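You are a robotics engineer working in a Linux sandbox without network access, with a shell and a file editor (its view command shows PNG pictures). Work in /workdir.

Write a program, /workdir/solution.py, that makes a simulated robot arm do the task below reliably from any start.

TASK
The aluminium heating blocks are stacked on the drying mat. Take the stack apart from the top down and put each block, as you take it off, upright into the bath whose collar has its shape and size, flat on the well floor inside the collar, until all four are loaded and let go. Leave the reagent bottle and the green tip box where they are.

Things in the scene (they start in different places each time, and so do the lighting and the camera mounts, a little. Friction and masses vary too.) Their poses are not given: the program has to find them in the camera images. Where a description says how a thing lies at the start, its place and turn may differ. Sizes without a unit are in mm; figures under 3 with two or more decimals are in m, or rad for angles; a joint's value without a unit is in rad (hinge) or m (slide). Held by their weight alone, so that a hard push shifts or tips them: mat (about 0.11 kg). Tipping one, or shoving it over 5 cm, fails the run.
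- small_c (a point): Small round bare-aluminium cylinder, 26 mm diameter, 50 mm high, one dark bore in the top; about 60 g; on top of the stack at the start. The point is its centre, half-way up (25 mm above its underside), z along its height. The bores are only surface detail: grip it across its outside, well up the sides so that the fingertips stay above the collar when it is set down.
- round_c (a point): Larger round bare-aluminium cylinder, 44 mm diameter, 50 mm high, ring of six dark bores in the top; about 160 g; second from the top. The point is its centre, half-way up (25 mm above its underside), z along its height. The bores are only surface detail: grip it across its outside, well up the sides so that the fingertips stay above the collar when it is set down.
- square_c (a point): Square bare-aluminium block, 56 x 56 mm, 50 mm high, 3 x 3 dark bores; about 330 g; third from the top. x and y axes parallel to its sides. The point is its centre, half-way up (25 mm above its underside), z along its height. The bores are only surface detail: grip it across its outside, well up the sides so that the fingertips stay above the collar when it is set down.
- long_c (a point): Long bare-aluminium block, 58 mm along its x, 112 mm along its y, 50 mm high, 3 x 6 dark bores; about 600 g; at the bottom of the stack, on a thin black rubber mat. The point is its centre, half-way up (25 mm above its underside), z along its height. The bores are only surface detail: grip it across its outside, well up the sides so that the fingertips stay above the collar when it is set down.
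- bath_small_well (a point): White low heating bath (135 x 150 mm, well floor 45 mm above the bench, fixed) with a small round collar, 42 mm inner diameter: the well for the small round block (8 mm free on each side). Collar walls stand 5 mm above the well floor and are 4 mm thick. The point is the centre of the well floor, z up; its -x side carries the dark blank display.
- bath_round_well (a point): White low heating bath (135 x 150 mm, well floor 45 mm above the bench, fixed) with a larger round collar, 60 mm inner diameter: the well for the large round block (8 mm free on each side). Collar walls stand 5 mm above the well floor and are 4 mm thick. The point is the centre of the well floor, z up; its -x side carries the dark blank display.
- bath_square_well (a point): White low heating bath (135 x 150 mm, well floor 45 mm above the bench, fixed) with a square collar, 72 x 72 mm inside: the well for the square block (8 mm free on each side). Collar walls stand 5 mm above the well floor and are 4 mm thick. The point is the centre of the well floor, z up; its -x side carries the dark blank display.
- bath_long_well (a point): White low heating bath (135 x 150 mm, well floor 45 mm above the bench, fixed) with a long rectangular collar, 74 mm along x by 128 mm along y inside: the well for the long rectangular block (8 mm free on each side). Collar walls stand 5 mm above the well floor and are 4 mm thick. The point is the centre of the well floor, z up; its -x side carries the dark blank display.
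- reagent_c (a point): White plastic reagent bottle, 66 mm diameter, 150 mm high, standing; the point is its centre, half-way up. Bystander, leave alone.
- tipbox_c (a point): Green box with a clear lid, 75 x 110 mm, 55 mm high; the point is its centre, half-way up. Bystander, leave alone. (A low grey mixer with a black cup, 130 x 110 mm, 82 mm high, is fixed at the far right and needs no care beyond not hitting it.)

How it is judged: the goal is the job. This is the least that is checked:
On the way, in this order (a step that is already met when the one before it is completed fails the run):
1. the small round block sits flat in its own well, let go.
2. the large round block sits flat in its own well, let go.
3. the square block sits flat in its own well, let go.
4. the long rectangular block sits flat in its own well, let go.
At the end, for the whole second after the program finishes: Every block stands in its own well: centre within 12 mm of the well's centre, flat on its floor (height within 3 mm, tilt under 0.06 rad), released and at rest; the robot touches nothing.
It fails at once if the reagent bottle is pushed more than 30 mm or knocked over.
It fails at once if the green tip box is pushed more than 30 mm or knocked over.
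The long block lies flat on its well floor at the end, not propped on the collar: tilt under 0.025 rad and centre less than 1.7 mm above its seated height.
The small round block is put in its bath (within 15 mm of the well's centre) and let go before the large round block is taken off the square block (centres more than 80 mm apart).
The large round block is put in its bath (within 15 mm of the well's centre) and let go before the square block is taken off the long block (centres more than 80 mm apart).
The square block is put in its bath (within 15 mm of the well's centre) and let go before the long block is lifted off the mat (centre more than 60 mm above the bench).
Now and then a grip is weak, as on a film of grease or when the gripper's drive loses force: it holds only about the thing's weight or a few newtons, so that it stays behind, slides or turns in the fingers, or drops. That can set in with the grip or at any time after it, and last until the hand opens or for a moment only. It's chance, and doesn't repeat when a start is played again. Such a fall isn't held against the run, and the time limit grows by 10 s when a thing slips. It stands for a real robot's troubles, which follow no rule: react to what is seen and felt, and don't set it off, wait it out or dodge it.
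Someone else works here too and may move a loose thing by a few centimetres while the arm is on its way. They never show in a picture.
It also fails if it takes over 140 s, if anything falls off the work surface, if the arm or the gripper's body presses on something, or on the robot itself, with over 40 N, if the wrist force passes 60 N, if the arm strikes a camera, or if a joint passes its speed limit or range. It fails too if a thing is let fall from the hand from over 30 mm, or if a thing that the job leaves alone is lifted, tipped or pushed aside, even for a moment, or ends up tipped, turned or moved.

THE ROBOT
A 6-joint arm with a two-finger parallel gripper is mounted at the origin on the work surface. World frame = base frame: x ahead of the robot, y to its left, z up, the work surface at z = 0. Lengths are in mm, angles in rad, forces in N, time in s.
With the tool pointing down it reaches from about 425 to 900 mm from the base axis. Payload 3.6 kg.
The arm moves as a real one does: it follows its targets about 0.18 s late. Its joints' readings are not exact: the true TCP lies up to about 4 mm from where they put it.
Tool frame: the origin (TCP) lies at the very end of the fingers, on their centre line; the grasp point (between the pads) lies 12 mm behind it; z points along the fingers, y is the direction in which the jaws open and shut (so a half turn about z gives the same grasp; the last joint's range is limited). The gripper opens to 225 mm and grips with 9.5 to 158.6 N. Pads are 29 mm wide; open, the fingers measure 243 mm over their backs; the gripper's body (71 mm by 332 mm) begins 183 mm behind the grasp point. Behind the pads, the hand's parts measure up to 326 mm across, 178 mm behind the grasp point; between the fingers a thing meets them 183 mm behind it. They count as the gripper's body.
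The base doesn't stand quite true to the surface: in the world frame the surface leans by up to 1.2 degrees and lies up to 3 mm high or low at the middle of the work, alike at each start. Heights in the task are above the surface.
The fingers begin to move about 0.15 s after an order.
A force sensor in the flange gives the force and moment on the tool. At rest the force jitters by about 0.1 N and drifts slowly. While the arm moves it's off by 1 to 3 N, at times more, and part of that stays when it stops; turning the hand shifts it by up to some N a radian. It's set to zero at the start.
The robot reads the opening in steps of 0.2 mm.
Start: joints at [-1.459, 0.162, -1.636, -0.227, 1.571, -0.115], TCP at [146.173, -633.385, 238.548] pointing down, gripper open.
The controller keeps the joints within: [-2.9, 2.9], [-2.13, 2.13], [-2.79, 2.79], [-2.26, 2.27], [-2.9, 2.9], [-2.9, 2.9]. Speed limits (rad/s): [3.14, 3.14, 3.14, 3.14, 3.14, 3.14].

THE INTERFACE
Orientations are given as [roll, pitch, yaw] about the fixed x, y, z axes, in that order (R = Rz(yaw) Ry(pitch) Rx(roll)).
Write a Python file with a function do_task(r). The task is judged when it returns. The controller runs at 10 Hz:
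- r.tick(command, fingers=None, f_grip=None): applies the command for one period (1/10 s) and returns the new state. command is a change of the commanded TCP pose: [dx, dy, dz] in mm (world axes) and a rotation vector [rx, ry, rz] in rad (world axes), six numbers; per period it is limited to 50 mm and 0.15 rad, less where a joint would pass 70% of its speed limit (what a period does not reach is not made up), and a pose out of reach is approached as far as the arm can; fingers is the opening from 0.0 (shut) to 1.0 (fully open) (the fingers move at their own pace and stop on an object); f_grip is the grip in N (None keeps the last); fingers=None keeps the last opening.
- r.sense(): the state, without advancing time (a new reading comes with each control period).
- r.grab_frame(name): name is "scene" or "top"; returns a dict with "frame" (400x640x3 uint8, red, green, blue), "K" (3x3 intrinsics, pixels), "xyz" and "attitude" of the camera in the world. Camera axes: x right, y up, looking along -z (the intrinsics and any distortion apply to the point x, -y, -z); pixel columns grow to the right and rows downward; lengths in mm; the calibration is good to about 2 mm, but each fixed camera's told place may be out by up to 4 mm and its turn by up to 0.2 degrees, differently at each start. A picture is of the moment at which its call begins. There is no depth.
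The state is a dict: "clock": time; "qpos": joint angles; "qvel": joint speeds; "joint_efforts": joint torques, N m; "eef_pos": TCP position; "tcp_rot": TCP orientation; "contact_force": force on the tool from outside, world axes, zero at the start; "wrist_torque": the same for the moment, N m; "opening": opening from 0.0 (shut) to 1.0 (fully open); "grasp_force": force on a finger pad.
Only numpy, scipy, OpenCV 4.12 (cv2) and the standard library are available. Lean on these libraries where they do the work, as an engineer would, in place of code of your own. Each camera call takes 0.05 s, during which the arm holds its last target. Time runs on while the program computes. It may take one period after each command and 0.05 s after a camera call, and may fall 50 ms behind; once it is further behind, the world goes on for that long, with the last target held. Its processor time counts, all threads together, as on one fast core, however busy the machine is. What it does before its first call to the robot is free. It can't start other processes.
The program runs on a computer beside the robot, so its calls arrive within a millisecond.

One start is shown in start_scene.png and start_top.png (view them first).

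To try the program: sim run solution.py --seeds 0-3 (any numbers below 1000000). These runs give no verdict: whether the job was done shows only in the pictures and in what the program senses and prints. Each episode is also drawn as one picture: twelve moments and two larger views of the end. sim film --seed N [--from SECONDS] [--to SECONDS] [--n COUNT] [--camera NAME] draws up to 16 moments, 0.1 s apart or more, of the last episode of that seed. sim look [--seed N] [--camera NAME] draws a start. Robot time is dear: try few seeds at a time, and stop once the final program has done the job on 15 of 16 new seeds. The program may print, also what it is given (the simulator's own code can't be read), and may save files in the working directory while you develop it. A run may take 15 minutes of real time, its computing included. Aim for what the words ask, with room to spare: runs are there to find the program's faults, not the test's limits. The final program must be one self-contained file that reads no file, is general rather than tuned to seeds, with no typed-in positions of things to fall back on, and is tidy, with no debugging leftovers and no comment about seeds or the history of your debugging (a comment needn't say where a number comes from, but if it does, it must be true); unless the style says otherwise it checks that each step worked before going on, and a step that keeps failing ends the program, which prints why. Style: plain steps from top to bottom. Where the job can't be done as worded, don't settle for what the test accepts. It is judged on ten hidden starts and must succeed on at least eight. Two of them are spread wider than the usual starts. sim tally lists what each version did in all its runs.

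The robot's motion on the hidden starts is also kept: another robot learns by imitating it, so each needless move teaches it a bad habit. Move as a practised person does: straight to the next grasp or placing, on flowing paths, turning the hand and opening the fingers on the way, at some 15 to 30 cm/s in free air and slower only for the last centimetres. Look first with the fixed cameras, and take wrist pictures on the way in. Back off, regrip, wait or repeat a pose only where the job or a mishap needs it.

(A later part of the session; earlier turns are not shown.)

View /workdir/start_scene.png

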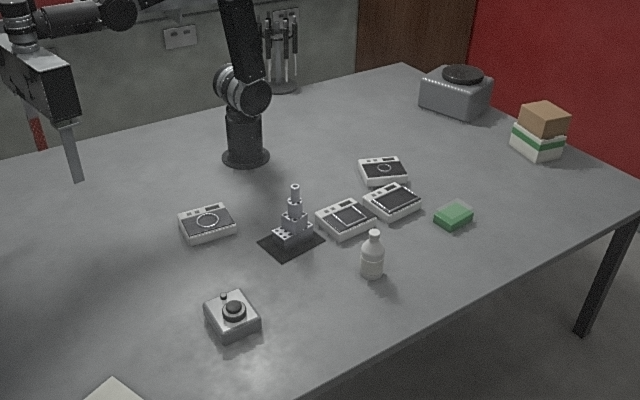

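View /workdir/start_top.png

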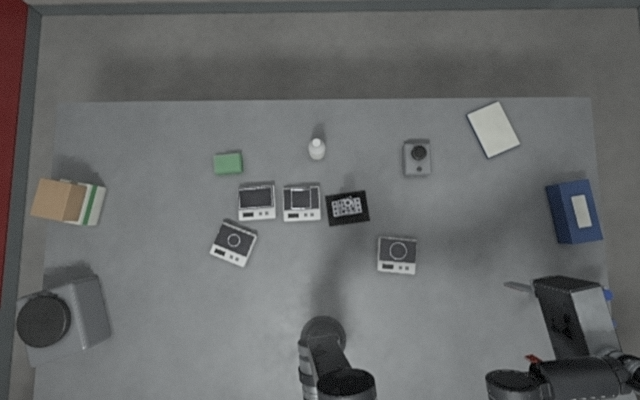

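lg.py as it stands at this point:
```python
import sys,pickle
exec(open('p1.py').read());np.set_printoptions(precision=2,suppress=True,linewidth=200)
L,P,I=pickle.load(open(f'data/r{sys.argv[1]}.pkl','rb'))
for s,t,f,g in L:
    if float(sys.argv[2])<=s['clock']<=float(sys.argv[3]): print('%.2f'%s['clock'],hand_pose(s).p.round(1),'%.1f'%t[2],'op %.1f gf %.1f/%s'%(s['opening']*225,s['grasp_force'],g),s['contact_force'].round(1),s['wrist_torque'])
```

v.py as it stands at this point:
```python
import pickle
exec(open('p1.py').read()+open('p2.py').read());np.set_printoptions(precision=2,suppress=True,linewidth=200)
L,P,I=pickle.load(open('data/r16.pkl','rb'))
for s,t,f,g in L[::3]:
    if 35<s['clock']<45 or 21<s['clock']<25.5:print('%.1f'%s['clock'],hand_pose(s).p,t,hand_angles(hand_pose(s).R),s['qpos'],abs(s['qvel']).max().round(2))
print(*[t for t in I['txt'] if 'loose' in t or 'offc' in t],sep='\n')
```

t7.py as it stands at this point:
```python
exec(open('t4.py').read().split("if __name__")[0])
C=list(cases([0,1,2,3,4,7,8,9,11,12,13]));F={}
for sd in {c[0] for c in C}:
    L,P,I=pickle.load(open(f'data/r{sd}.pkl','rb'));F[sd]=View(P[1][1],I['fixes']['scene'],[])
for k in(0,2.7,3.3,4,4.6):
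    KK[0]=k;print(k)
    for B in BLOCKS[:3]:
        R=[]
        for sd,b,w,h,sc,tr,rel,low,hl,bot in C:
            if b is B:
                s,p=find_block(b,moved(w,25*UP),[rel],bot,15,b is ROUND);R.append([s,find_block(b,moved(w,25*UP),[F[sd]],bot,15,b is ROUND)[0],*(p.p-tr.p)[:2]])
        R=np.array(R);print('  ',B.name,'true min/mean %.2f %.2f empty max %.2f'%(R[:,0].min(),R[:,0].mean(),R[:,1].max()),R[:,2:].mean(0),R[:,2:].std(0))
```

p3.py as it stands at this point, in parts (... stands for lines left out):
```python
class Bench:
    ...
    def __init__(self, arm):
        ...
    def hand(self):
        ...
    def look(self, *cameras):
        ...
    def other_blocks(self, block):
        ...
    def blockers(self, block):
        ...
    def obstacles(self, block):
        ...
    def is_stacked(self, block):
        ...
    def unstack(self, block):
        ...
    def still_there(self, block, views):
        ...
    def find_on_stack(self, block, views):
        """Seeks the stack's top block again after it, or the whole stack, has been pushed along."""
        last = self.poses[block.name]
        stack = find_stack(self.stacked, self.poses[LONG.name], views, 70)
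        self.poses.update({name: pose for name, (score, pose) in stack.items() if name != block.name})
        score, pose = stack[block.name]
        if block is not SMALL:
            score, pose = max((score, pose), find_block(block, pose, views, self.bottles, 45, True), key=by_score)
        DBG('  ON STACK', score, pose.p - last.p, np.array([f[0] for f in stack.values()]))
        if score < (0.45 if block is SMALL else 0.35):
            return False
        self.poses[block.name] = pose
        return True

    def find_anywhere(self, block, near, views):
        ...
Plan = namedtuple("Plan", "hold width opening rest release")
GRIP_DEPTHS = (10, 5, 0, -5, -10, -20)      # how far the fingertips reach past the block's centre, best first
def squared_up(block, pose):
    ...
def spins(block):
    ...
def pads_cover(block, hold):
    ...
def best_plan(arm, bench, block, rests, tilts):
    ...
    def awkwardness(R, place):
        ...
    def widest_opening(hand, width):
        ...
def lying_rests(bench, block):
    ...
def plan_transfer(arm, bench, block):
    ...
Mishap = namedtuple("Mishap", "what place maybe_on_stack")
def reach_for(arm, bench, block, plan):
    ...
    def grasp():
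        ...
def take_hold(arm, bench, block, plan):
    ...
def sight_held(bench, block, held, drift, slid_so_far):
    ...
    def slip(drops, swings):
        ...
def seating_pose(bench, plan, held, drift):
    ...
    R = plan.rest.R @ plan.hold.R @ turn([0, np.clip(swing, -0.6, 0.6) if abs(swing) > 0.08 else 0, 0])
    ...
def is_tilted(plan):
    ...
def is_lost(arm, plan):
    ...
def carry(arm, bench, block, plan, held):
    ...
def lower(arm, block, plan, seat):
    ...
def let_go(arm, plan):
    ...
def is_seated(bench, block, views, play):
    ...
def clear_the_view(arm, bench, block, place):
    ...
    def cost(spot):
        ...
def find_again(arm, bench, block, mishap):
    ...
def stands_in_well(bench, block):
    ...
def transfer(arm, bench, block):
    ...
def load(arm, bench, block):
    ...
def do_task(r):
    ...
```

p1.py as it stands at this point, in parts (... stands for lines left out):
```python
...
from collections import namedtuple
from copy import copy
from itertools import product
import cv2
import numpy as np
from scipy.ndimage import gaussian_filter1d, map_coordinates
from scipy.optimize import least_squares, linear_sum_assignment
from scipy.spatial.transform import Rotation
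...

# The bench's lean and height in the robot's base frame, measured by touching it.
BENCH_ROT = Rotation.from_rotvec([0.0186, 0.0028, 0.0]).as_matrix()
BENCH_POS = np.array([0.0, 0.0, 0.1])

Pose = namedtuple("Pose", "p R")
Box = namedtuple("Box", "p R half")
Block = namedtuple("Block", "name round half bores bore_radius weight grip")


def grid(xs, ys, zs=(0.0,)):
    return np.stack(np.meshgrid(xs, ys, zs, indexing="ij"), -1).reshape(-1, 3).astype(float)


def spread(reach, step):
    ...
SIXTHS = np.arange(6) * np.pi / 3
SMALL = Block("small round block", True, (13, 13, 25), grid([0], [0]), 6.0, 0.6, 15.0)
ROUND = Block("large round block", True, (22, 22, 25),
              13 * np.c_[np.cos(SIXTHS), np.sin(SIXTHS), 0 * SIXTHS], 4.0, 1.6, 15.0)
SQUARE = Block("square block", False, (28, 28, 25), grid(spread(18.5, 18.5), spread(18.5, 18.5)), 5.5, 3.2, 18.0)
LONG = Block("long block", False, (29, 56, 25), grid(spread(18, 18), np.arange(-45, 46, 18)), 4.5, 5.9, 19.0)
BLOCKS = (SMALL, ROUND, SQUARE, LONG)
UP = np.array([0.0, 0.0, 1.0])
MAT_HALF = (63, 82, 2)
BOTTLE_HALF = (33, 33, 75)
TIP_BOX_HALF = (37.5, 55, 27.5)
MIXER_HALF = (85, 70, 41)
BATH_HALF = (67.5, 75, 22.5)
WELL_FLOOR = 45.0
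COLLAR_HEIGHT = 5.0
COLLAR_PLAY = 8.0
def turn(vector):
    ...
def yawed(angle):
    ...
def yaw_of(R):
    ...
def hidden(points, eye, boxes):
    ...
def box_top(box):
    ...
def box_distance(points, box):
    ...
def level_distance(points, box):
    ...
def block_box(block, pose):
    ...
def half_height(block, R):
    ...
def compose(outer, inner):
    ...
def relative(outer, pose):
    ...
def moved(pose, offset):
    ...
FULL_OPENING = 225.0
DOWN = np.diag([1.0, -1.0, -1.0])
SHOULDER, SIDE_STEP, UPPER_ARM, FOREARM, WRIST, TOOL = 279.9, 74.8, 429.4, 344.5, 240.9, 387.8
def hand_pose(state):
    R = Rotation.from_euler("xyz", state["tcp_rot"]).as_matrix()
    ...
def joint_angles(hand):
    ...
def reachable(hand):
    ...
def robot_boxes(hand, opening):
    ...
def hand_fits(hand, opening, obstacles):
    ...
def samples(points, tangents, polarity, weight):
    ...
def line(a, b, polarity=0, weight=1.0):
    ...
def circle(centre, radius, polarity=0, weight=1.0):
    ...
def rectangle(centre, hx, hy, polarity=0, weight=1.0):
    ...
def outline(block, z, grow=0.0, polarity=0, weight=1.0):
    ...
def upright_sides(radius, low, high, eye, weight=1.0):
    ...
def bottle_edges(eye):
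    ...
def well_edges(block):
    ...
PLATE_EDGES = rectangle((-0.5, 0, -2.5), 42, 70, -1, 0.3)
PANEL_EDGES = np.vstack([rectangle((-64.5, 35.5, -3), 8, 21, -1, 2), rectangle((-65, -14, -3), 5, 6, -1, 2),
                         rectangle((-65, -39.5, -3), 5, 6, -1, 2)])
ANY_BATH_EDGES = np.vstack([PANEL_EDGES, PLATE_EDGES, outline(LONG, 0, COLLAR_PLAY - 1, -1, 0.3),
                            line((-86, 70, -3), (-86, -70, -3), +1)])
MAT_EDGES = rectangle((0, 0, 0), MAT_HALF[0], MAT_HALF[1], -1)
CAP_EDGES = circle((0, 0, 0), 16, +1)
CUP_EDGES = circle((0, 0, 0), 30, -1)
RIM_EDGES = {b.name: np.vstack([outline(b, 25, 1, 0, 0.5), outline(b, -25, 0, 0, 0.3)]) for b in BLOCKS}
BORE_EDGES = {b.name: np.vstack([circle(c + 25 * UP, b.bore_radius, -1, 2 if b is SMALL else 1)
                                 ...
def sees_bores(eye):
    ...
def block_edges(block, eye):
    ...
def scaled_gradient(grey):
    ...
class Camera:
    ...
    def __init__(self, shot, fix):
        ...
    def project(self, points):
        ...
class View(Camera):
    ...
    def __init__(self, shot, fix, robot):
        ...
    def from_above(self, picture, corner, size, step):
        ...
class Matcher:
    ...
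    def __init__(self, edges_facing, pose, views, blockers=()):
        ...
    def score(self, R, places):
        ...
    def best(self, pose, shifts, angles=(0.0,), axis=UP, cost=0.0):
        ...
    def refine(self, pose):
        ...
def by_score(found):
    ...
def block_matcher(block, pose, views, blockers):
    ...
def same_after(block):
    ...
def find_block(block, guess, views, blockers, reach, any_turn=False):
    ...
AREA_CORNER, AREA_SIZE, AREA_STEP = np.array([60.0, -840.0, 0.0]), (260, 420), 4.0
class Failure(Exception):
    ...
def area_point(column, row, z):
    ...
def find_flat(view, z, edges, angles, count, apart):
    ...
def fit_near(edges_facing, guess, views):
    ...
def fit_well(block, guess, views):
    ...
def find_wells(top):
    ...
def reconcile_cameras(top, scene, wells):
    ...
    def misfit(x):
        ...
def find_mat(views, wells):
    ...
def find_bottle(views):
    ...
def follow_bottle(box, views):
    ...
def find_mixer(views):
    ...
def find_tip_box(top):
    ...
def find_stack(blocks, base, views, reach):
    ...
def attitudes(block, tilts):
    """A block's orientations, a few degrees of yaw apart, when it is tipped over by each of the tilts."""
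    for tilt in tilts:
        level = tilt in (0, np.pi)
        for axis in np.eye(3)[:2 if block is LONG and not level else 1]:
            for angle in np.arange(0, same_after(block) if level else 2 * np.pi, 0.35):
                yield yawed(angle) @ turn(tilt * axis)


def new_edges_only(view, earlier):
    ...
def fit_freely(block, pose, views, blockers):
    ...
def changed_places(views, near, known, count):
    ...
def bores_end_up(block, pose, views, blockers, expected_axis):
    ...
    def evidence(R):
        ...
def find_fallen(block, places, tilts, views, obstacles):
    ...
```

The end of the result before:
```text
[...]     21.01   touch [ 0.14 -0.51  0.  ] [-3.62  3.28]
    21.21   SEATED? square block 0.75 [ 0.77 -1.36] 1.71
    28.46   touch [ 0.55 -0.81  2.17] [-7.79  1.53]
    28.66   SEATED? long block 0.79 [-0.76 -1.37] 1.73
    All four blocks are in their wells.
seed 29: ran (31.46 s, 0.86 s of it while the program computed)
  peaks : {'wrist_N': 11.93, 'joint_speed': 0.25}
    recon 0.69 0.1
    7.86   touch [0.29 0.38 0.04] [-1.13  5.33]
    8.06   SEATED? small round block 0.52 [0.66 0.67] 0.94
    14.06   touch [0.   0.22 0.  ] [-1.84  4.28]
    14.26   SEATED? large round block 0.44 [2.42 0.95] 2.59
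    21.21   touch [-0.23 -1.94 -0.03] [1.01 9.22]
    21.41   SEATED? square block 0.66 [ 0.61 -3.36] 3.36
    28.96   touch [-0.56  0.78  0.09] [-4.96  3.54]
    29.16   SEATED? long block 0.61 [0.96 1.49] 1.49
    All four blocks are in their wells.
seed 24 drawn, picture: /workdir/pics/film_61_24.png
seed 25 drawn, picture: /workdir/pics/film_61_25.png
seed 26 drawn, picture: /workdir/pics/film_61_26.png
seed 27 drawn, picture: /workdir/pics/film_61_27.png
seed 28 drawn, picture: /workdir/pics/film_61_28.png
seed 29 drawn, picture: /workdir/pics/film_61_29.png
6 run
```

```bash
cd /workdir; python3 lg.py 10 4.1 8.2 | cut -c1-75; cat > v.py <<'E'
import pickle,re
exec(open('p1.py').read());np.set_printoptions(precision=2,suppress=True,linewidth=200)
A={'still':[],'offc':[],'held':[]};n=[]
for sd in(10,14,16,23,24,25,26,27,28,29):
    L,P,I=pickle.load(open(f'data/r{sd}.pkl','rb'));last=0
    for t in I['txt']:
        w=re.sub(r'\[.*?\]','',t).split()
        if w[1] in A: A[w[1]].append((float(w[2]),float(w[3]),sd,float(w[0])))
        if w[1]=='still':last=float(w[0])
        if w[1]=='grip':n.append(float(w[0])-last)
for k,a in A.items():
    a=np.array(a);a=a[a[:,2]!=14];print(k,len(a),'lowest',np.sort(a[:,0])[:6],'\n',a[np.argsort(a[:,0]-a[:,1])[:6]])
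print(np.sort(n))
L=pickle.load(open('data/r26.pkl','rb'))[0];T=np.array([l[0]['clock'] for l in L]);X=np.array([hand_pose(l[0]).p for l in L]);V=np.linalg.norm(np.gradient(X,T,axis=0),axis=1)
im=np.full((660,1900,3),255,'uint8')
for y,c in((V,(0,0,255)),(X[:,2],(255,0,0)),([l[0]['opening']*225 for l in L],(0,150,0))):cv2.polylines(im,[np.c_[T*60,650-2*np.array(y)].astype('int32')],False,c,2)
cv2.imwrite('pics/a.png',im)
E
python3 v.py
```

View /workdir/pics/a.png

```text
4.14 [ 510.3 -322.6  170.5] 169.0 op 38.0 gf 0.0/15.0 [ 0.6 -0.9  0.2] [-0.
4.24 [ 510.2 -322.4  170.1] 169.0 op 25.7 gf 14.5/15.0 [ 0.  -0.8  2.7] [0.
4.44 [ 510.3 -322.5  170.1] 174.3 op 25.7 gf 10.6/15.0 [ 0.3 -1.3  1.1] [ 0
4.54 [ 509.4 -321.8  169.5] 186.0 op 25.9 gf 2.4/15.0 [ 0.9 -2.3 -1. ] [-0.
4.64 [ 507.2 -319.9  173. ] 201.7 op 25.9 gf 2.3/15.0 [-0.9 -1.1 -3.9] [-0.
4.74 [ 508.1 -320.2  185.9] 212.8 op 25.9 gf 2.3/15.0 [ 0.4 -1.9 -0.2] [-0.
4.84 [ 508.4 -318.5  198.2] 218.0 op 25.7 gf 2.3/15.0 [ 0.7 -2.6  1.7] [-0.
4.94 [ 508.1 -313.6  207.6] 218.3 op 9.8 gf 0.0/15.0 [ 0.5 -2.6  1.4] [-0.2
5.04 [ 508.6 -306.1  214.8] 218.3 op 1.2 gf 0.0/None [-0.4 -1.1  0.9] [0.13
5.14 [ 509.8 -301.7  219.6] 218.3 op 3.5 gf 0.0/None [-0.9 -1.3  0.7] [0.08
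5.72 [ 507.5 -297.3  219. ] 223.4 op 65.7 gf 0.0/None [ 0.3 -1.7  0.9] [-0.
5.82 [ 505.3 -295.6  218. ] 232.0 op 66.0 gf 0.0/15.0 [-1.4 -0.6 -3. ] [0.0
5.97 [ 507.1 -298.2  226.4] 233.3 op 66.0 gf 0.0/15.0 [-0.1  0.6  0.2] [ 0.
6.07 [ 508.6 -304.7  233.2] 225.5 op 66.0 gf 0.0/15.0 [-0.3 -0.9  4.1] [-0.
6.22 [ 508.4 -312.6  229.2] 200.9 op 66.0 gf 0.0/15.0 [-0.6 -1.7  1.5] [-0.
6.32 [ 511.6 -318.2  219.8] 186.2 op 66.0 gf 0.0/15.0 [ 1.3 -2.8  1.3] [-0.
6.42 [ 511.4 -319.4  203.9] 176.0 op 66.0 gf 0.0/15.0 [-0.  -1.8 -1.2] [-0.
6.52 [ 511.2 -319.8  190.9] 170.3 op 66.0 gf 0.0/15.0 [ 0.2 -1.6 -0.9] [-0.
6.62 [ 511.1 -319.9  181.6] 169.0 op 66.0 gf 0.0/15.0 [-0.1 -1.3 -0.5] [-0.
6.72 [ 510.4 -319.5  175.4] 169.0 op 66.0 gf 0.0/15.0 [-0.  -1.4 -0.2] [-0.
6.82 [ 509.9 -319.2  172.4] 169.0 op 63.2 gf 0.0/15.0 [ 0.2 -1.   0.1] [-0.
6.92 [ 509.6 -319.1  171. ] 169.0 op 51.4 gf 0.0/15.0 [ 0.6 -1.2  0.4] [-0.
7.02 [ 509.4 -319.   170.3] 169.0 op 38.0 gf 0.0/15.0 [ 0.1 -1.   0.7] [-0.
7.12 [ 509.3 -318.9  170. ] 169.0 op 25.7 gf 14.5/15.0 [-0.2 -1.2  2.2] [-0
7.32 [ 509.4 -318.9  170. ] 174.3 op 25.7 gf 10.6/15.0 [ 0.3 -1.4  1.1] [ 0
7.42 [ 508.5 -318.2  169.4] 186.0 op 25.9 gf 1.8/15.0 [ 1.1 -1.9 -1.2] [-0.
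7.52 [ 506.5 -316.5  173.1] 201.7 op 25.9 gf 1.8/15.0 [-0.6 -1.3 -3. ] [-0.
7.62 [ 507.3 -316.9  186. ] 212.8 op 25.9 gf 1.8/15.0 [ 0.2 -1.9  0.5] [-0.
7.72 [ 506.8 -316.3  198.3] 218.0 op 25.7 gf 1.7/15.0 [ 0.6 -2.3  1.3] [-0.
7.82 [ 506.  -312.4  207.7] 218.3 op 10.4 gf 0.0/15.0 [ 0.  -3.5  1.3] [-0.
7.92 [ 506.6 -304.6  214.8] 218.3 op 1.4 gf 0.0/None [-0.1 -1.2  1.4] [0.11
8.02 [ 508.  -299.8  219.6] 218.3 op 3.5 gf 0.0/None [-0.2 -1.2  0.5] [0.07
still 197 lowest [0.34 0.38 0.4  0.4  0.41 0.41] 
 [[ 0.72  0.72 10.    2.19]
 [ 0.71  0.71 10.    2.44]
 [ 0.73  0.73 10.    2.69]
 [ 0.73  0.73 10.    2.94]
 [ 0.73  0.73 10.    3.19]
 [ 0.74  0.74 10.    5.82]]
offc 46 lowest [0.33 0.36 0.37 0.39 0.4  0.45] 
 [[ 0.46  0.32 16.    3.9 ]
 [ 0.4   0.26 23.   73.07]
 [ 0.64  0.48 28.   17.61]
 [ 0.66  0.48 27.   33.55]
 [ 0.49  0.3  26.   17.34]
 [ 0.33  0.13 23.   49.8 ]]
held 296 lowest [0.24 0.24 0.26 0.27 0.32 0.33] 
 [[ 0.5   0.51 29.    5.61]
 [ 0.57  0.57 23.    7.89]
 [ 0.69  0.68 26.    7.49]
 [ 0.47  0.46 26.    5.99]
 [ 0.63  0.62 25.    7.26]
 [ 0.7   0.69 25.   23.96]]
[ 0.85  0.85  0.85  0.85  0.85  0.85  0.85  0.85  0.85  0.85  0.85  0.85  0.85  0.85  0.85  0.95  0.95  0.95  0.95  0.95  0.95  0.95  1.05  1.05  1.05  1.05  1.05  1.05  1.05  1.05  1.05  1.05  1.05
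  1.05  1.05  1.05  1.05  1.05  1.05  1.05  1.05  1.05  8.18  8.45  9.3  10.22 15.5  18.98 21.08 30.4 ]
```

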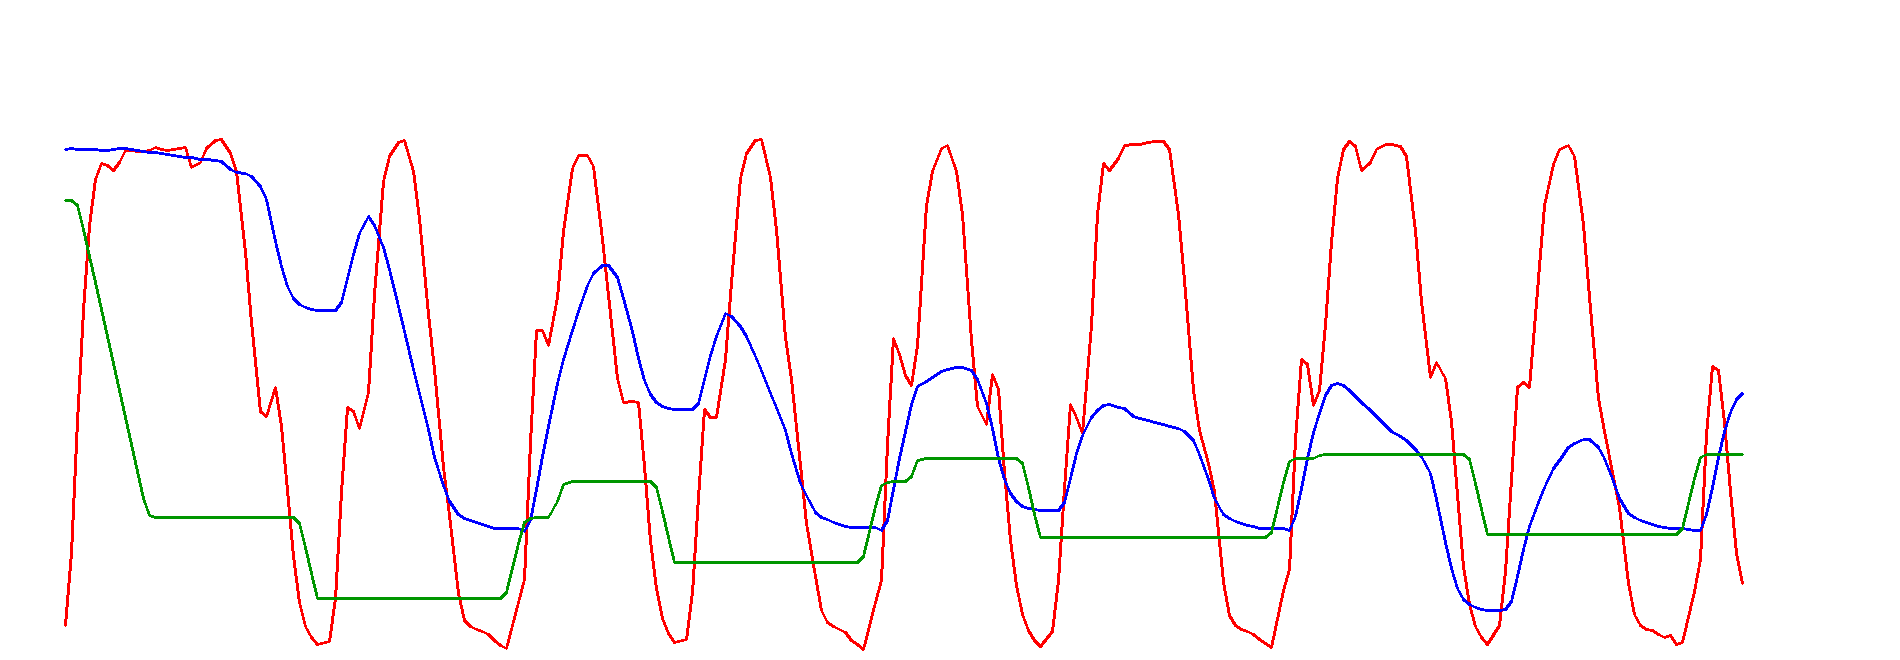

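```bash
cd /workdir; sed -i 's/in stack.items() if name != block.name})/in stack.items() if name != block.name and score > 0.3})/' p3.py; cat > build.sh <<'E'
cat p1.py p2.py p3.py | grep -v 'DBG(\|LOG\.\|INFO\.\|OFFLINE' | python3 -c "
import sys,re
s=re.sub(r'\n{4,}','\n\n\n',sys.stdin.read());s=re.sub(r'\n+(# -----)',r'\n\n\n\1',s);open('solution.py','w').write(s.rstrip()+'\n')"
E
sh build.sh; python3 -c "import solution"; wc -l solution.py; awk 'length>120{print FILENAME":"NR": "$0}' solution.py; for n in $(grep -oP '^\s*def \K\w+|^[A-Z_]+(?= =)' solution.py | sort -u); do [ $(grep -cw $n solution.py) -lt 2 ] && echo unused $n; done; sed -n '/- what is where/,$p' solution.py
```

```text
1248 solution.py
solution.py:154:     for angle, length, side, half in ((shoulder, UPPER_ARM, 0, 70), (-elbow, FOREARM, 0, 70), (wrist, WRIST, SIDE_STEP, 50)):
solution.py:546:         change *= np.sqrt(map_coordinates(cv2.GaussianBlur(new * unknown, (0, 0), 4), view.project(places).T[::-1], order=1))
solution.py:557:         turns = [turn([tilt, 0, 0]) @ yawed(angle) for tilt in (0, np.pi) for angle in np.arange(0, same_after(block), 0.2)]
solution.py:584:                     found.append(block_matcher(block, pose, views, blockers).best(pose, free, (-0.09, 0.09)) + (floor, blockers))
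solution.py:1157:     spots = [Pose(yawed(angle) @ (560, 0, 260), hand_rotation([0, 0, np.clip(yaw_of(arm.target.R), angle - 2.6, angle + 2.4)]))
unused do_task
# ---------------------------------------------------------------- what is where

class Bench:
    """What the cameras have shown of the things on the bench."""

    def __init__(self, arm):
        self.arm = arm
        self.fixes = {"top": np.zeros(6), "scene": np.zeros(6)}
        self.hand_offset = np.zeros(3)      # where the cameras see the hand, less where the joints put it
        views = self.look("top", "scene")
        wells = find_wells(views[0])
        self.fixes = reconcile_cameras(*views, wells)
        views = [View(view.shot, fix, view.robot) for view, fix in zip(views, self.fixes.values())]
        self.first_views = views
        self.wells = {b.name: fit_well(b, wells[b.name], views)[1] for b in BLOCKS}
        mat = find_mat(views, self.wells.values())
        self.fixtures = [Box(p + R @ (-18.5, 0, -WELL_FLOOR / 2), R, BATH_HALF) for p, R in self.wells.values()]
        self.fixtures += [Box(mat.p - MAT_HALF[2] * UP, mat.R, MAT_HALF)] + find_mixer(views)
        self.bottles, self.tip_boxes = find_bottle(views), find_tip_box(views[0])
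        self.stacked = list(BLOCKS)
        self.loose_score = 0.0              # how well the last fallen block showed in the scene camera
        self.poses = {name: pose for name, (_, pose) in find_stack(BLOCKS, moved(mat, 25 * UP), views, 35).items()}

    @property
    def hand(self):
        return moved(self.arm.pose, self.hand_offset)

    def look(self, *cameras):
        robot = robot_boxes(self.hand, self.arm.opening)
        return [View(self.arm.robot.grab_frame(name), self.fixes[name], robot) for name in cameras]

    def other_blocks(self, block):
        return [block_box(b, self.poses[b.name]) for b in BLOCKS if b is not block]

    def blockers(self, block):
        return self.other_blocks(block) + self.bottles

    def obstacles(self, block):
        return self.blockers(block) + self.fixtures + self.tip_boxes

    def is_stacked(self, block):
        return any(b is block for b in self.stacked)

    def unstack(self, block):
        self.stacked = [b for b in self.stacked if b is not block]

    def still_there(self, block, views):
        """Refreshes a block's pose; False if it is no longer where it was last seen."""
        last, blockers = self.poses[block.name], self.blockers(block)
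        matcher = block_matcher(block, last, views, blockers)
        if matcher.share_seen < 0.4:
            return True
        if not self.is_stacked(block):
            return matcher.share_seen < 0.8 or matcher.refine(last)[0] > 0.4 * self.loose_score
        score, pose = find_block(block, last, views, blockers, 7.5, block is ROUND)
        elsewhere = matcher.best(last, grid(spread(60, 2.5), spread(60, 2.5)))[0]
        if score < 0.2 or elsewhere > score + 0.05:
            return False
        self.poses[block.name] = pose
        return True

    def find_on_stack(self, block, views):
        """Seeks the stack's top block again after it, or the whole stack, has been pushed along."""
        last = self.poses[block.name]
        stack = find_stack(self.stacked, self.poses[LONG.name], views, 70)
        self.poses.update({name: pose for name, (score, pose) in stack.items() if name != block.name and score > 0.3})
        score, pose = stack[block.name]
        if block is not SMALL:
            score, pose = max((score, pose), find_block(block, pose, views, self.bottles, 45, True), key=by_score)
        if score < (0.45 if block is SMALL else 0.35):
            return False
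        self.poses[block.name] = pose
        return True

    def find_anywhere(self, block, near, views):
        """Seeks a block where it last stood and wherever the bench has changed since the first look."""
        last, was_stacked = self.poses[block.name], self.is_stacked(block)
        self.unstack(block)
        if self.stacked:
            stack = find_stack(self.stacked, self.poses[LONG.name], views, 60)
            self.poses.update({name: pose for name, (score, pose) in stack.items() if score > 0.3})
        self.tip_boxes = find_tip_box(views[0]) or self.tip_boxes
        self.bottles = [follow_bottle(box, views) for box in self.bottles]
        obstacles = self.obstacles(block)
        fresh = [new_edges_only(*pair) for pair in zip(views, self.first_views)]
        places = changed_places(fresh, near, self.other_blocks(block) + self.first_views[0].robot, 4)
        found = [find_fallen(block, places, (0, np.pi / 2, np.pi), fresh, obstacles)]
        if was_stacked:
            score, pose = find_block(block, last, views, self.blockers(block), 25, True)
            found.append((score - 0.1, pose))
        if max(found, key=by_score)[0] < 0.45:
            score, pose = find_fallen(block, places[:2], (0.4, 0.8, 1.2), fresh, obstacles)
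            found.append((score - 0.03, pose))
        score, pose = max(found, key=by_score)
        if score < 0.25:
            return False
        blockers = [box for box in obstacles if box_top(box) > pose.p[2]]
        self.poses[block.name] = pose = bores_end_up(block, pose, views, blockers, last.R[:, 2])
        self.loose_score = block_matcher(block, pose, views[1:], self.blockers(block)).refine(pose)[0]
        return True


# ---------------------------------------------------------------- choosing a grasp

# hold: the hand's pose in the block's frame; rest: the block's pose once put down.
Plan = namedtuple("Plan", "hold width opening rest release")
GRIP_DEPTHS = (10, 5, 0, -5, -10, -20)      # how far the fingertips reach past the block's centre, best first


def squared_up(block, pose):
    """A round block's pose without the meaningless turn about its own axis: its x axis is level."""
    if not block.round:
        return pose
    z = pose.R[:, 2]
    x = np.cross(UP, z) if abs(z[2]) < 0.9999 else np.cross((0, 1, 0), z)
    x /= np.linalg.norm(x)
    return Pose(pose.p, np.c_[x, np.cross(z, x), z])


def spins(block):
    """The turns about its axis that offer the jaws a pair of a block's sides."""
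    return [yawed(angle) for angle in np.linspace(0, 2 * np.pi, 24 if block.round else 4, endpoint=False)]


def pads_cover(block, hold):
    """Whether enough of a block lies between the pads; a round one touches them only along its axis."""
    points = grid([0], [0], spread(24, 2)) if block.round else grid(*np.outer(block.half, np.linspace(-1, 1, 9)))
    x, _, z = ((points - hold.p) @ hold.R).T
    return np.mean((np.abs(x) < 14.5) & (z < -0.5)) > (0.25 if block.round else 0.1)


def best_plan(arm, bench, block, rests, tilts):
    """The grasp and the set-down that fit among the obstacles with the least turning and tilting of the hand."""
    pose, obstacles = squared_up(block, bench.poses[block.name]), bench.obstacles(block)

    def awkwardness(R, place):
        """The cost of a slanting hand, and of a finger between the block and the scene camera."""
        sight = (bench.first_views[1].eye - place)[:2]
        hiding = abs(R[:2, 1] @ sight) / np.linalg.norm(sight) - (0.45 if block.round else 0.85)
        return 10 * (1 + R[2, 2]) + 10 * abs(R[2, 1]) + 3 * max(hiding, 0)

    def widest_opening(hand, width):
        if not reachable(hand) or not reachable(moved(hand, 70 * UP)):
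            return None
        return next((width + gap for gap in (40, 24, 14, 8) if hand_fits(hand, width + 1.3 * gap, obstacles)
                     and hand_fits(hand, width + gap / 3, obstacles)), None)

    options = []
    for spin, tilt in product(spins(block), np.radians(tilts)):
        hold = spin @ turn([0, tilt, 0]) @ DOWN
        take = pose.R @ hold
        if take[2, 2] > -0.45 or abs(take[2, 1]) > 0.6:
            continue
        width = 2 * (block.half[0] if block.round else np.abs(spin[:, 1]) @ block.half)
        cost = abs(yaw_of(take) - yaw_of(arm.target.R)) + awkwardness(take, pose.p) + width / 25
        for rest in rests:
            put = rest.R @ hold
            if put[2, 2] > -0.45 or abs(put[2, 1]) > 0.1:
                continue
            turning = 1.2 * abs(yaw_of(put) - yaw_of(take))
            if block is SQUARE:     # the long block comes next, and is taken across its width
                turning += np.arcsin(min(abs(put[:, 1] @ bench.poses[LONG.name].R[:, 1]), 1))
            options.append((cost + turning + awkwardness(put, rest.p), hold, width, rest))
    options.sort(key=by_score)

    for depth in GRIP_DEPTHS:
        openings = {}
        for _, R, width, rest in options:
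            hold = Pose(depth * R[:, 2], R)
            if R.tobytes() not in openings:
                openings[R.tobytes()] = pads_cover(block, hold) and widest_opening(compose(pose, hold), width)
            opening = openings[R.tobytes()]
            collar = COLLAR_HEIGHT if rest.p[2] > WELL_FLOOR + 20 else 0
            release = opening and widest_opening(moved(compose(rest, hold), -collar * UP), width)
            if release:
                return Plan(hold, width, opening, rest, release)
    return None


def lying_rests(bench, block):
    """Poses in which a block lies on a free patch of bench, across the arm's reach, ready to be stood up."""
    spots = np.array([yawed(bearing) @ (reach, 0, 0) for bearing in spread(1, 0.05) for reach in range(520, 701, 30)])
    room = np.min([level_distance(spots, box) - box_top(box) / 2 for box in bench.obstacles(block)], axis=0)
    spot = spots[np.argmax(np.minimum(room, 80) - 0.04 * np.linalg.norm(spots - bench.poses[block.name].p, axis=1))]
    turns = [yawed(np.arctan2(spot[1], spot[0]) + angle) @ turn([np.pi / 2, 0, 0]) @ spin
             for angle in (0.3, np.pi - 0.3) for spin in spins(block)]
    return [Pose(spot + half_height(block, R) * UP, R) for R in turns]


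def plan_transfer(arm, bench, block):
    """How to take a block to its well.

    A block on its side is taken with the hand tilted one way and stood up by tilting it the other way.
    One that cannot be stood up in one go is first laid down where it can.
    """
    well = bench.wells[block.name]
    seats = [Pose(well.p + 25 * UP, spin if block.round else well.R @ spin)
             for spin in spins(block)[::2 if block is LONG else 1]]
    upright = bench.poses[block.name].R[2, 2] > 0.99
    plan = ((upright and best_plan(arm, bench, block, seats, [0]))
            or best_plan(arm, bench, block, seats, spread(60, 15))
            or best_plan(arm, bench, block, lying_rests(bench, block), spread(135, 22.5)))
    if not plan:
        raise Failure(f"there is no room to take hold of the {block.name}")
    return plan


# ---------------------------------------------------------------- the steps

Mishap = namedtuple("Mishap", "what place maybe_on_stack")


def reach_for(arm, bench, block, plan):
    """Brings the open fingers round the block, watching it on the way. False if it has been moved."""
    planned = squared_up(block, bench.poses[block.name])

    def grasp():
        seen = bench.poses[block.name]
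        upright_round = block.round and abs(seen.R[2, 2]) > 0.9
        seen = Pose(seen.p, planned.R) if upright_round else squared_up(block, seen)
        return moved(compose(seen, plan.hold), -bench.hand_offset)

    obstacles = bench.obstacles(block) + [block_box(block, planned)]
    path = Path(arm.target, grasp(), 0, 65, obstacles, max(plan.opening, arm.opening) / 2 + 10)
    clear_height = max([box_top(box) for box in obstacles if level_distance(arm.pose.p, box) < 70], default=0)
    free_force = arm.force[2]
    for period, time_left in enumerate(arm.follow(path)):
        if arm.pose.p[2] > clear_height or time_left < 1.2:
            arm.set_fingers(plan.opening, block.grip)
        if arm.force[2] - free_force > 15:
            arm.stop_sinking()
            arm.rise(40)
            return False
        if 0.3 < time_left < 1.6 and period % 2:
            if not bench.still_there(block, bench.look("scene")):
                return False
            path.bend_to(grasp())
    if is_tilted(plan):
        arm.trim_to(grasp())
    return True


def take_hold(arm, bench, block, plan):
    """Closes the fingers; returns the block's pose in the hand, or None if it is not squarely between them."""
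    arm.set_fingers(0, block.grip)
    for period in range(15):
        before = arm.opening
        arm.step()
        if arm.state["grasp_force"] > 0.6 * block.grip or (period > 2 and before - arm.opening < 0.5):
            break
    if abs(arm.opening - plan.width) > 3:
        arm.wait(3)
    if abs(arm.opening - plan.width) > 7:
        return None

    # The jaws have centred the block, so where it is now seen along them tells where the hand is seen.
    views, hand = bench.look("scene", "top"), bench.hand
    held = relative(hand, bench.poses[block.name])
    held = Pose(held.p * (1, 0, 1), held.R if block.round else plan.hold.R.T)
    guess = compose(hand, held)
    shifts = grid(spread(7, 0.5), spread(7, 0.5))
    matcher = block_matcher(block, guess, views, bench.blockers(block))
    score, seen = matcher.best(guess, shifts, spread(0.2, 0.1) if block is ROUND else [0],
                               cost=0.001 * (shifts ** 2).sum(1))
    off_centre = np.outer(np.r_[-50:-11, 12:51], hand.R[:, 0])
    if not block.round and matcher.best(seen, off_centre)[0] > max(score + 0.08, 0.4):
        return None
    if score > 0.25 and guess.R[2, 2] > 0.99:
        bench.hand_offset += hand.R[:, 1] * (hand.R[:, 1] @ (seen.p - guess.p))
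        held = relative(bench.hand, seen)
    bench.poses[block.name] = compose(bench.hand, held)
    bench.bottles = [follow_bottle(box, views) for box in bench.bottles]
    return held


def sight_held(bench, block, held, drift, slid_so_far):
    """Looks at the block in the hand: (its pose in the hand if it has slipped, else None; its level offset)."""
    hand = moved(bench.hand, drift)
    guess, jaw_axis = compose(hand, held), hand.R[:, 1]
    matcher = block_matcher(block, guess, bench.look("scene"), bench.blockers(block))
    if matcher.share_seen < 0.25:
        return None, np.zeros(3)
    shifts = grid(spread(6, 0.6), spread(6, 0.6))
    firm, seen = matcher.best(guess, shifts, cost=0.002 * (shifts ** 2).sum(1))

    def slip(drops, swings):
        slides = grid(spread(8, 2), spread(2, 2), -drops)
        return matcher.best(guess, slides @ yawed(yaw_of(hand.R)).T, swings, jaw_axis,
                            cost=0.001 * slides[:, 0] ** 2 + 0.002 * slides[:, 1] ** 2 + 0.002 * np.abs(slides[:, 2]))

    fine = grid(spread(2, 0.5), [0], spread(2, 0.5)) @ hand.R.T
    slid, slid_pose = slip(np.r_[np.arange(3, 33, 1.5), -np.arange(3, slid_so_far + 1, 1.5)], [0])
    if not block.round:
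        swung, pose = slip(np.arange(0, 30, 2), np.array([-14, -7, 7, 14]) / block.half[1])
        if swung > max(firm + 0.1, slid + 0.1, 0.4):
            return relative(hand, matcher.best(pose, fine, spread(0.12, 0.04), jaw_axis)[1]), np.zeros(3)
    if slid > max(firm + 0.04, 0.35):
        return relative(hand, matcher.best(slid_pose, fine)[1]), np.zeros(3)
    return None, (seen.p - guess.p) * (firm > 0.3)


def seating_pose(bench, plan, held, drift):
    """The hand's pose with the block standing in its place, allowing for how it sits in the fingers."""
    swing = np.arcsin(np.cross(held.R[:, 2], plan.hold.R[2])[1])
    R = plan.rest.R @ plan.hold.R @ turn([0, np.clip(swing, -0.6, 0.6) if abs(swing) > 0.08 else 0, 0])
    return Pose(plan.rest.p - R @ held.p - bench.hand_offset - drift, R)


def is_tilted(plan):
    return plan.hold.R[2, 2] > -0.95


def is_lost(arm, plan):
    return arm.opening < plan.width - 3 or (arm.state["grasp_force"] < 0.1 and abs(arm.opening - plan.width) > 1.5)


def carry(arm, bench, block, plan, held):
    """Carries the block to just above its place, watching it in the fingers.

    Returns the hand's pose at which it should touch down, or None if it is lost on the way.
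    """
    start, drift = arm.pose.p, np.zeros(3)      # drift: the change in the hand's offset along the way
    hover = 3.5 if bench.is_stacked(block) else 8.0
    tilted, first_depth = is_tilted(plan), held.p[2]
    path = Path(arm.target, moved(seating_pose(bench, plan, held, drift), hover * UP), 55, 45,
                bench.obstacles(block), np.hypot(*block.half[:2]) + (200 if tilted else 10), 30 + held.p[2])
    for period, time_left in enumerate(arm.follow(path)):
        if is_lost(arm, plan):
            return None
        if time_left < 0.6 and arm.force[2] - arm.rest_force > 12:
            return seating_pose(bench, plan, held, drift)
        look_due = time_left > 0.15 and period > 1 and period % (2 if time_left < 1.5 else 4) == 1
        if not tilted and (look_due or time_left <= 0):
            slipped, offset = sight_held(bench, block, held, drift, held.p[2] - first_depth)
            drift = capped(drift + 0.5 * offset, 2 + np.linalg.norm(arm.pose.p - start) / 150)
            if slipped:
                held, hover = slipped, 8.0
            if time_left > 0:
                path.bend_to(moved(seating_pose(bench, plan, held, drift), hover * UP))
            elif slipped:
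                arm.move(Path(arm.target, moved(seating_pose(bench, plan, held, drift), hover * UP)))
    if tilted:
        arm.trim_to(moved(seating_pose(bench, plan, held, drift), hover * UP))
    return seating_pose(bench, plan, held, drift)


def lower(arm, block, plan, seat):
    """Lowers the block gently until it is felt to stand. False if it is lost."""
    lowest = min(seat.p[2], compose(plan.rest, plan.hold).p[2]) - (5 if is_tilted(plan) else 1)
    pressing = arm.rest_force + (12 if is_tilted(plan) else 6)
    height, hanging = arm.target.p[2], [arm.force[2]]
    while arm.pose.p[2] > lowest and height > lowest - 6 and arm.force[2] < pressing:
        if is_lost(arm, plan):
            return False
        if len(hanging) > 3 and arm.force[2] - np.median(hanging) > block.weight + 2:
            break
        height -= 0.8
        arm.step(Pose(np.r_[seat.p[:2], height], seat.R))
        hanging.append(arm.force[2])
    return not is_lost(arm, plan)


def let_go(arm, plan):
    arm.set_fingers(plan.release)
    arm.step(Pose(np.r_[arm.target.p[:2], arm.pose.p[2]], arm.target.R))
    for _ in range(10):
        if arm.opening > plan.width + 2:
            return
        arm.step()
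    raise Failure("the fingers do not open")


def is_seated(bench, block, views, play):
    """Whether the block is seen standing upright in its well, no part of it more than `play` out of place."""
    well = bench.wells[block.name]
    score, pose = find_block(block, moved(well, 25 * UP), views, bench.blockers(block), 15, block is ROUND)
    offset, twist = (pose.p - well.p)[:2] @ well.R[:2, :2], abs(yaw_of(well.R.T @ pose.R))
    spill = np.linalg.norm(offset) if block.round else max(np.abs(offset) + twist * np.array(block.half[1::-1]))
    if score < 0.2 or spill > play:
        return False
    bench.poses[block.name] = pose
    return True


def clear_the_view(arm, bench, block, place):
    """Moves the hand the shortest way to where both cameras can see the bench around a place."""
    around = grid(spread(120, 40), spread(120, 40), [25]) + place * (1, 1, 0)
    bearing = np.arctan2(place[1], place[0])
    spots = [Pose(yawed(angle) @ (560, 0, 260), hand_rotation([0, 0, np.clip(yaw_of(arm.target.R), angle - 2.6, angle + 2.4)]))
             for angle in np.clip(bearing + spread(1.2, 0.15), -1.35, 1.35)]

    def cost(spot):
        covered = sum(hidden(around, view.eye, robot_boxes(spot, arm.opening)).mean() for view in bench.first_views)
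        return covered + np.linalg.norm(spot.p - arm.target.p) / 3000

    spot = min(spots, key=cost)
    if cost(spot) < cost(arm.target):
        arm.move(Path(arm.target, spot, 30, 0, bench.obstacles(block), arm.opening / 2 + 10))
    arm.settle()


def find_again(arm, bench, block, mishap):
    """Finds a block after a mishap: on the stack if it may still be there, else with the arm out of the way."""
    arm.wait(2)
    if mishap.maybe_on_stack and bench.is_stacked(block) and bench.find_on_stack(block, bench.look("top", "scene")):
        return
    near = mishap.place
    for _ in range(4):
        clear_the_view(arm, bench, block, near)
        views = bench.look("top", "scene")
        if not bench.find_anywhere(block, near, views):
            near = arm.pose.p
            continue
        near = bench.poses[block.name].p
        if all(block_matcher(block, bench.poses[block.name], [view], []).share_seen > 0.7 for view in views):
            return
    raise Failure(f"the {block.name} is nowhere to be seen")


def stands_in_well(bench, block):
    pose, well = bench.poses[block.name], bench.wells[block.name]
    return (pose.R[2, 2] > 0.9999 and np.linalg.norm(pose.p - well.p - 25 * UP) < 12
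            and is_seated(bench, block, bench.look("top", "scene"), COLLAR_PLAY - 1.5))


def transfer(arm, bench, block):
    """One try at taking a block to its well. Returns None if it is seated, else the mishap."""
    plan = plan_transfer(arm, bench, block)
    source = bench.poses[block.name].p
    if not reach_for(arm, bench, block, plan):
        arm.stop_sinking()
        return Mishap("is not where it was", source, True)

    held = take_hold(arm, bench, block, plan)
    if held is None:
        arm.set_fingers(max(plan.opening, arm.opening + 15))
        arm.wait(4)
        arm.rise(60)
        return Mishap("is not squarely between the fingers", source, False)

    plan = plan._replace(width=min(plan.width, arm.opening))
    seat = carry(arm, bench, block, plan, held)
    if seat is None or not lower(arm, block, plan, seat):
        arm.set_fingers(plan.opening)
        arm.stop_sinking()
        return Mishap("has slipped from the fingers", arm.pose.p, np.linalg.norm((arm.pose.p - source)[:2]) < 60)

    let_go(arm, plan)
    bench.unstack(block)
    bench.poses[block.name] = plan.rest
    if is_tilted(plan) or not is_seated(bench, block, bench.look("scene", "top"), COLLAR_PLAY):
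        arm.rise(60)
        return Mishap("is not yet in its well", plan.rest.p, False)
    return None


def load(arm, bench, block):
    """Takes one block to its well, starting over after a mishap."""
    for tries in range(7):
        mishap = transfer(arm, bench, block)
        if mishap is None:
            return
        print(f"The {block.name} {mishap.what}.")
        find_again(arm, bench, block, mishap._replace(maybe_on_stack=mishap.maybe_on_stack and tries < 3))
        if stands_in_well(bench, block):
            return
    raise Failure(f"the {block.name} could not be seated in its well")


def do_task(r):
    arm = Arm(r)
    try:
        bench = Bench(arm)
        for block in BLOCKS:
            load(arm, bench, block)
        arm.rise(70)
        arm.wait(2)
        print("All four blocks are in their wells.")
    except Failure as reason:
        print(f"Stopped: {reason}.")
```

```bash
cd /workdir; cat > ed.py <<'E'
exec(open('edlib.py').read())
rep("    for angle, length, side, half in ((shoulder, UPPER_ARM, 0, 70), (-elbow, FOREARM, 0, 70), (wrist, WRIST, SIDE_STEP, 50)):","    links = (shoulder, UPPER_ARM, 0, 70), (-elbow, FOREARM, 0, 70), (wrist, WRIST, SIDE_STEP, 50)\n    for angle, length, side, half in links:")
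rep("        change *= np.sqrt(map_coordinates(cv2.GaussianBlur(new * unknown, (0, 0), 4), view","        density = cv2.GaussianBlur(new * unknown, (0, 0), 4)\n        change *= np.sqrt(map_coordinates(density, view")
rep("for tilt in (0, np.pi) for angle in np.arange(0, same","for tilt in (0, np.pi)\n                 for angle in np.arange(0, same")
rep("found.append(block_matcher(block, pose, views, blockers).best(pose, free, (-0.09, 0.09)) + (floor, blockers))","score, pose = block_matcher(block, pose, views, blockers).best(pose, free, (-0.09, 0.09))\n                    found.append((score, pose, floor, blockers))")
rep("a few degrees of yaw apart","20 degrees of yaw apart")
rep('Block = namedtuple(','# half: half sizes; bores: their centres on the top; weight and grip in N. The grips are light, so that a\n# block which meets something slides in the fingers before the wrist is overloaded.\nBlock = namedtuple(')
open('p1.py','w').write(s);s=open('p3.py').read()
rep("""    spots = [Pose(yawed(angle) @ (560, 0, 260), hand_rotation([0, 0, np.clip(yaw_of(arm.target.R), angle""","""    yaw = yaw_of(arm.target.R)
    spots = [Pose(yawed(angle) @ (560, 0, 260), hand_rotation([0, 0, np.clip(yaw, angle""")
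rep('''pushed along."""
        last = self.poses[block.name]
''','''pushed along."""
''');rep("'  ON STACK', score, pose.p - last.p","'  ON STACK', score, pose.p - self.poses[block.name].p")
open('p3.py','w').write(s)
E
python3 ed.py; sh build.sh; sim run solution.py --seeds 100-107 | sed 's/(forces smoothed.*limit)//' | grep -v printed
```

```text
seed 100: ran (35.03 s, 0.88 s of it while the program computed)
  peaks : {'wrist_N': 15.62, 'joint_speed': 0.4}
    All four blocks are in their wells.
seed 101: ran (31.32 s, 0.92 s of it while the program computed)
  peaks : {'wrist_N': 15.16, 'joint_speed': 0.21}
    All four blocks are in their wells.
seed 102: ran (32.7 s, 0.85 s of it while the program computed)
  peaks : {'wrist_N': 13.52, 'joint_speed': 0.35}
    All four blocks are in their wells.
seed 103: ran (33.26 s, 1.06 s of it while the program computed)
  peaks : {'wrist_N': 11.1, 'joint_speed': 0.27}
    The square block has slipped from the fingers.
    All four blocks are in their wells.
seed 104: ran (32.91 s, 0.81 s of it while the program computed)
  peaks : {'wrist_N': 9.87, 'joint_speed': 0.19}
    All four blocks are in their wells.
seed 105: ran (32.56 s, 0.86 s of it while the program computed)
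  peaks : {'wrist_N': 13.89, 'joint_speed': 0.29}
    All four blocks are in their wells.
seed 106: ran (47.27 s, 8.12 s of it while the program computed)
  peaks : {'wrist_N': 9.67, 'joint_speed': 0.34}
    The small round block is not yet in its well.
    The small round block is not squarely between the fingers.
    The small round block is not where it was.
    The small round block is not where it was.
    The small round block is not where it was.
    The small round block is not squarely between the fingers.
    The small round block is not squarely between the fingers.
    Stopped: the small round block could not be seated in its well.
seed 107: ran (32.7 s, 0.85 s of it while the program computed)
  peaks : {'wrist_N': 14.05, 'joint_speed': 0.2}
    All four blocks are in their wells.
seed 100 drawn, picture: /workdir/pics/film_69_100.png
seed 101 drawn, picture: /workdir/pics/film_69_101.png
seed 102 drawn, picture: /workdir/pics/film_69_102.png
seed 103 drawn, picture: /workdir/pics/film_69_103.png
seed 104 drawn, picture: /workdir/pics/film_69_104.png
seed 105 drawn, picture: /workdir/pics/film_69_105.png
seed 106 drawn, picture: /workdir/pics/film_69_106.png
seed 107 drawn, picture: /workdir/pics/film_69_107.png
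8 run
```

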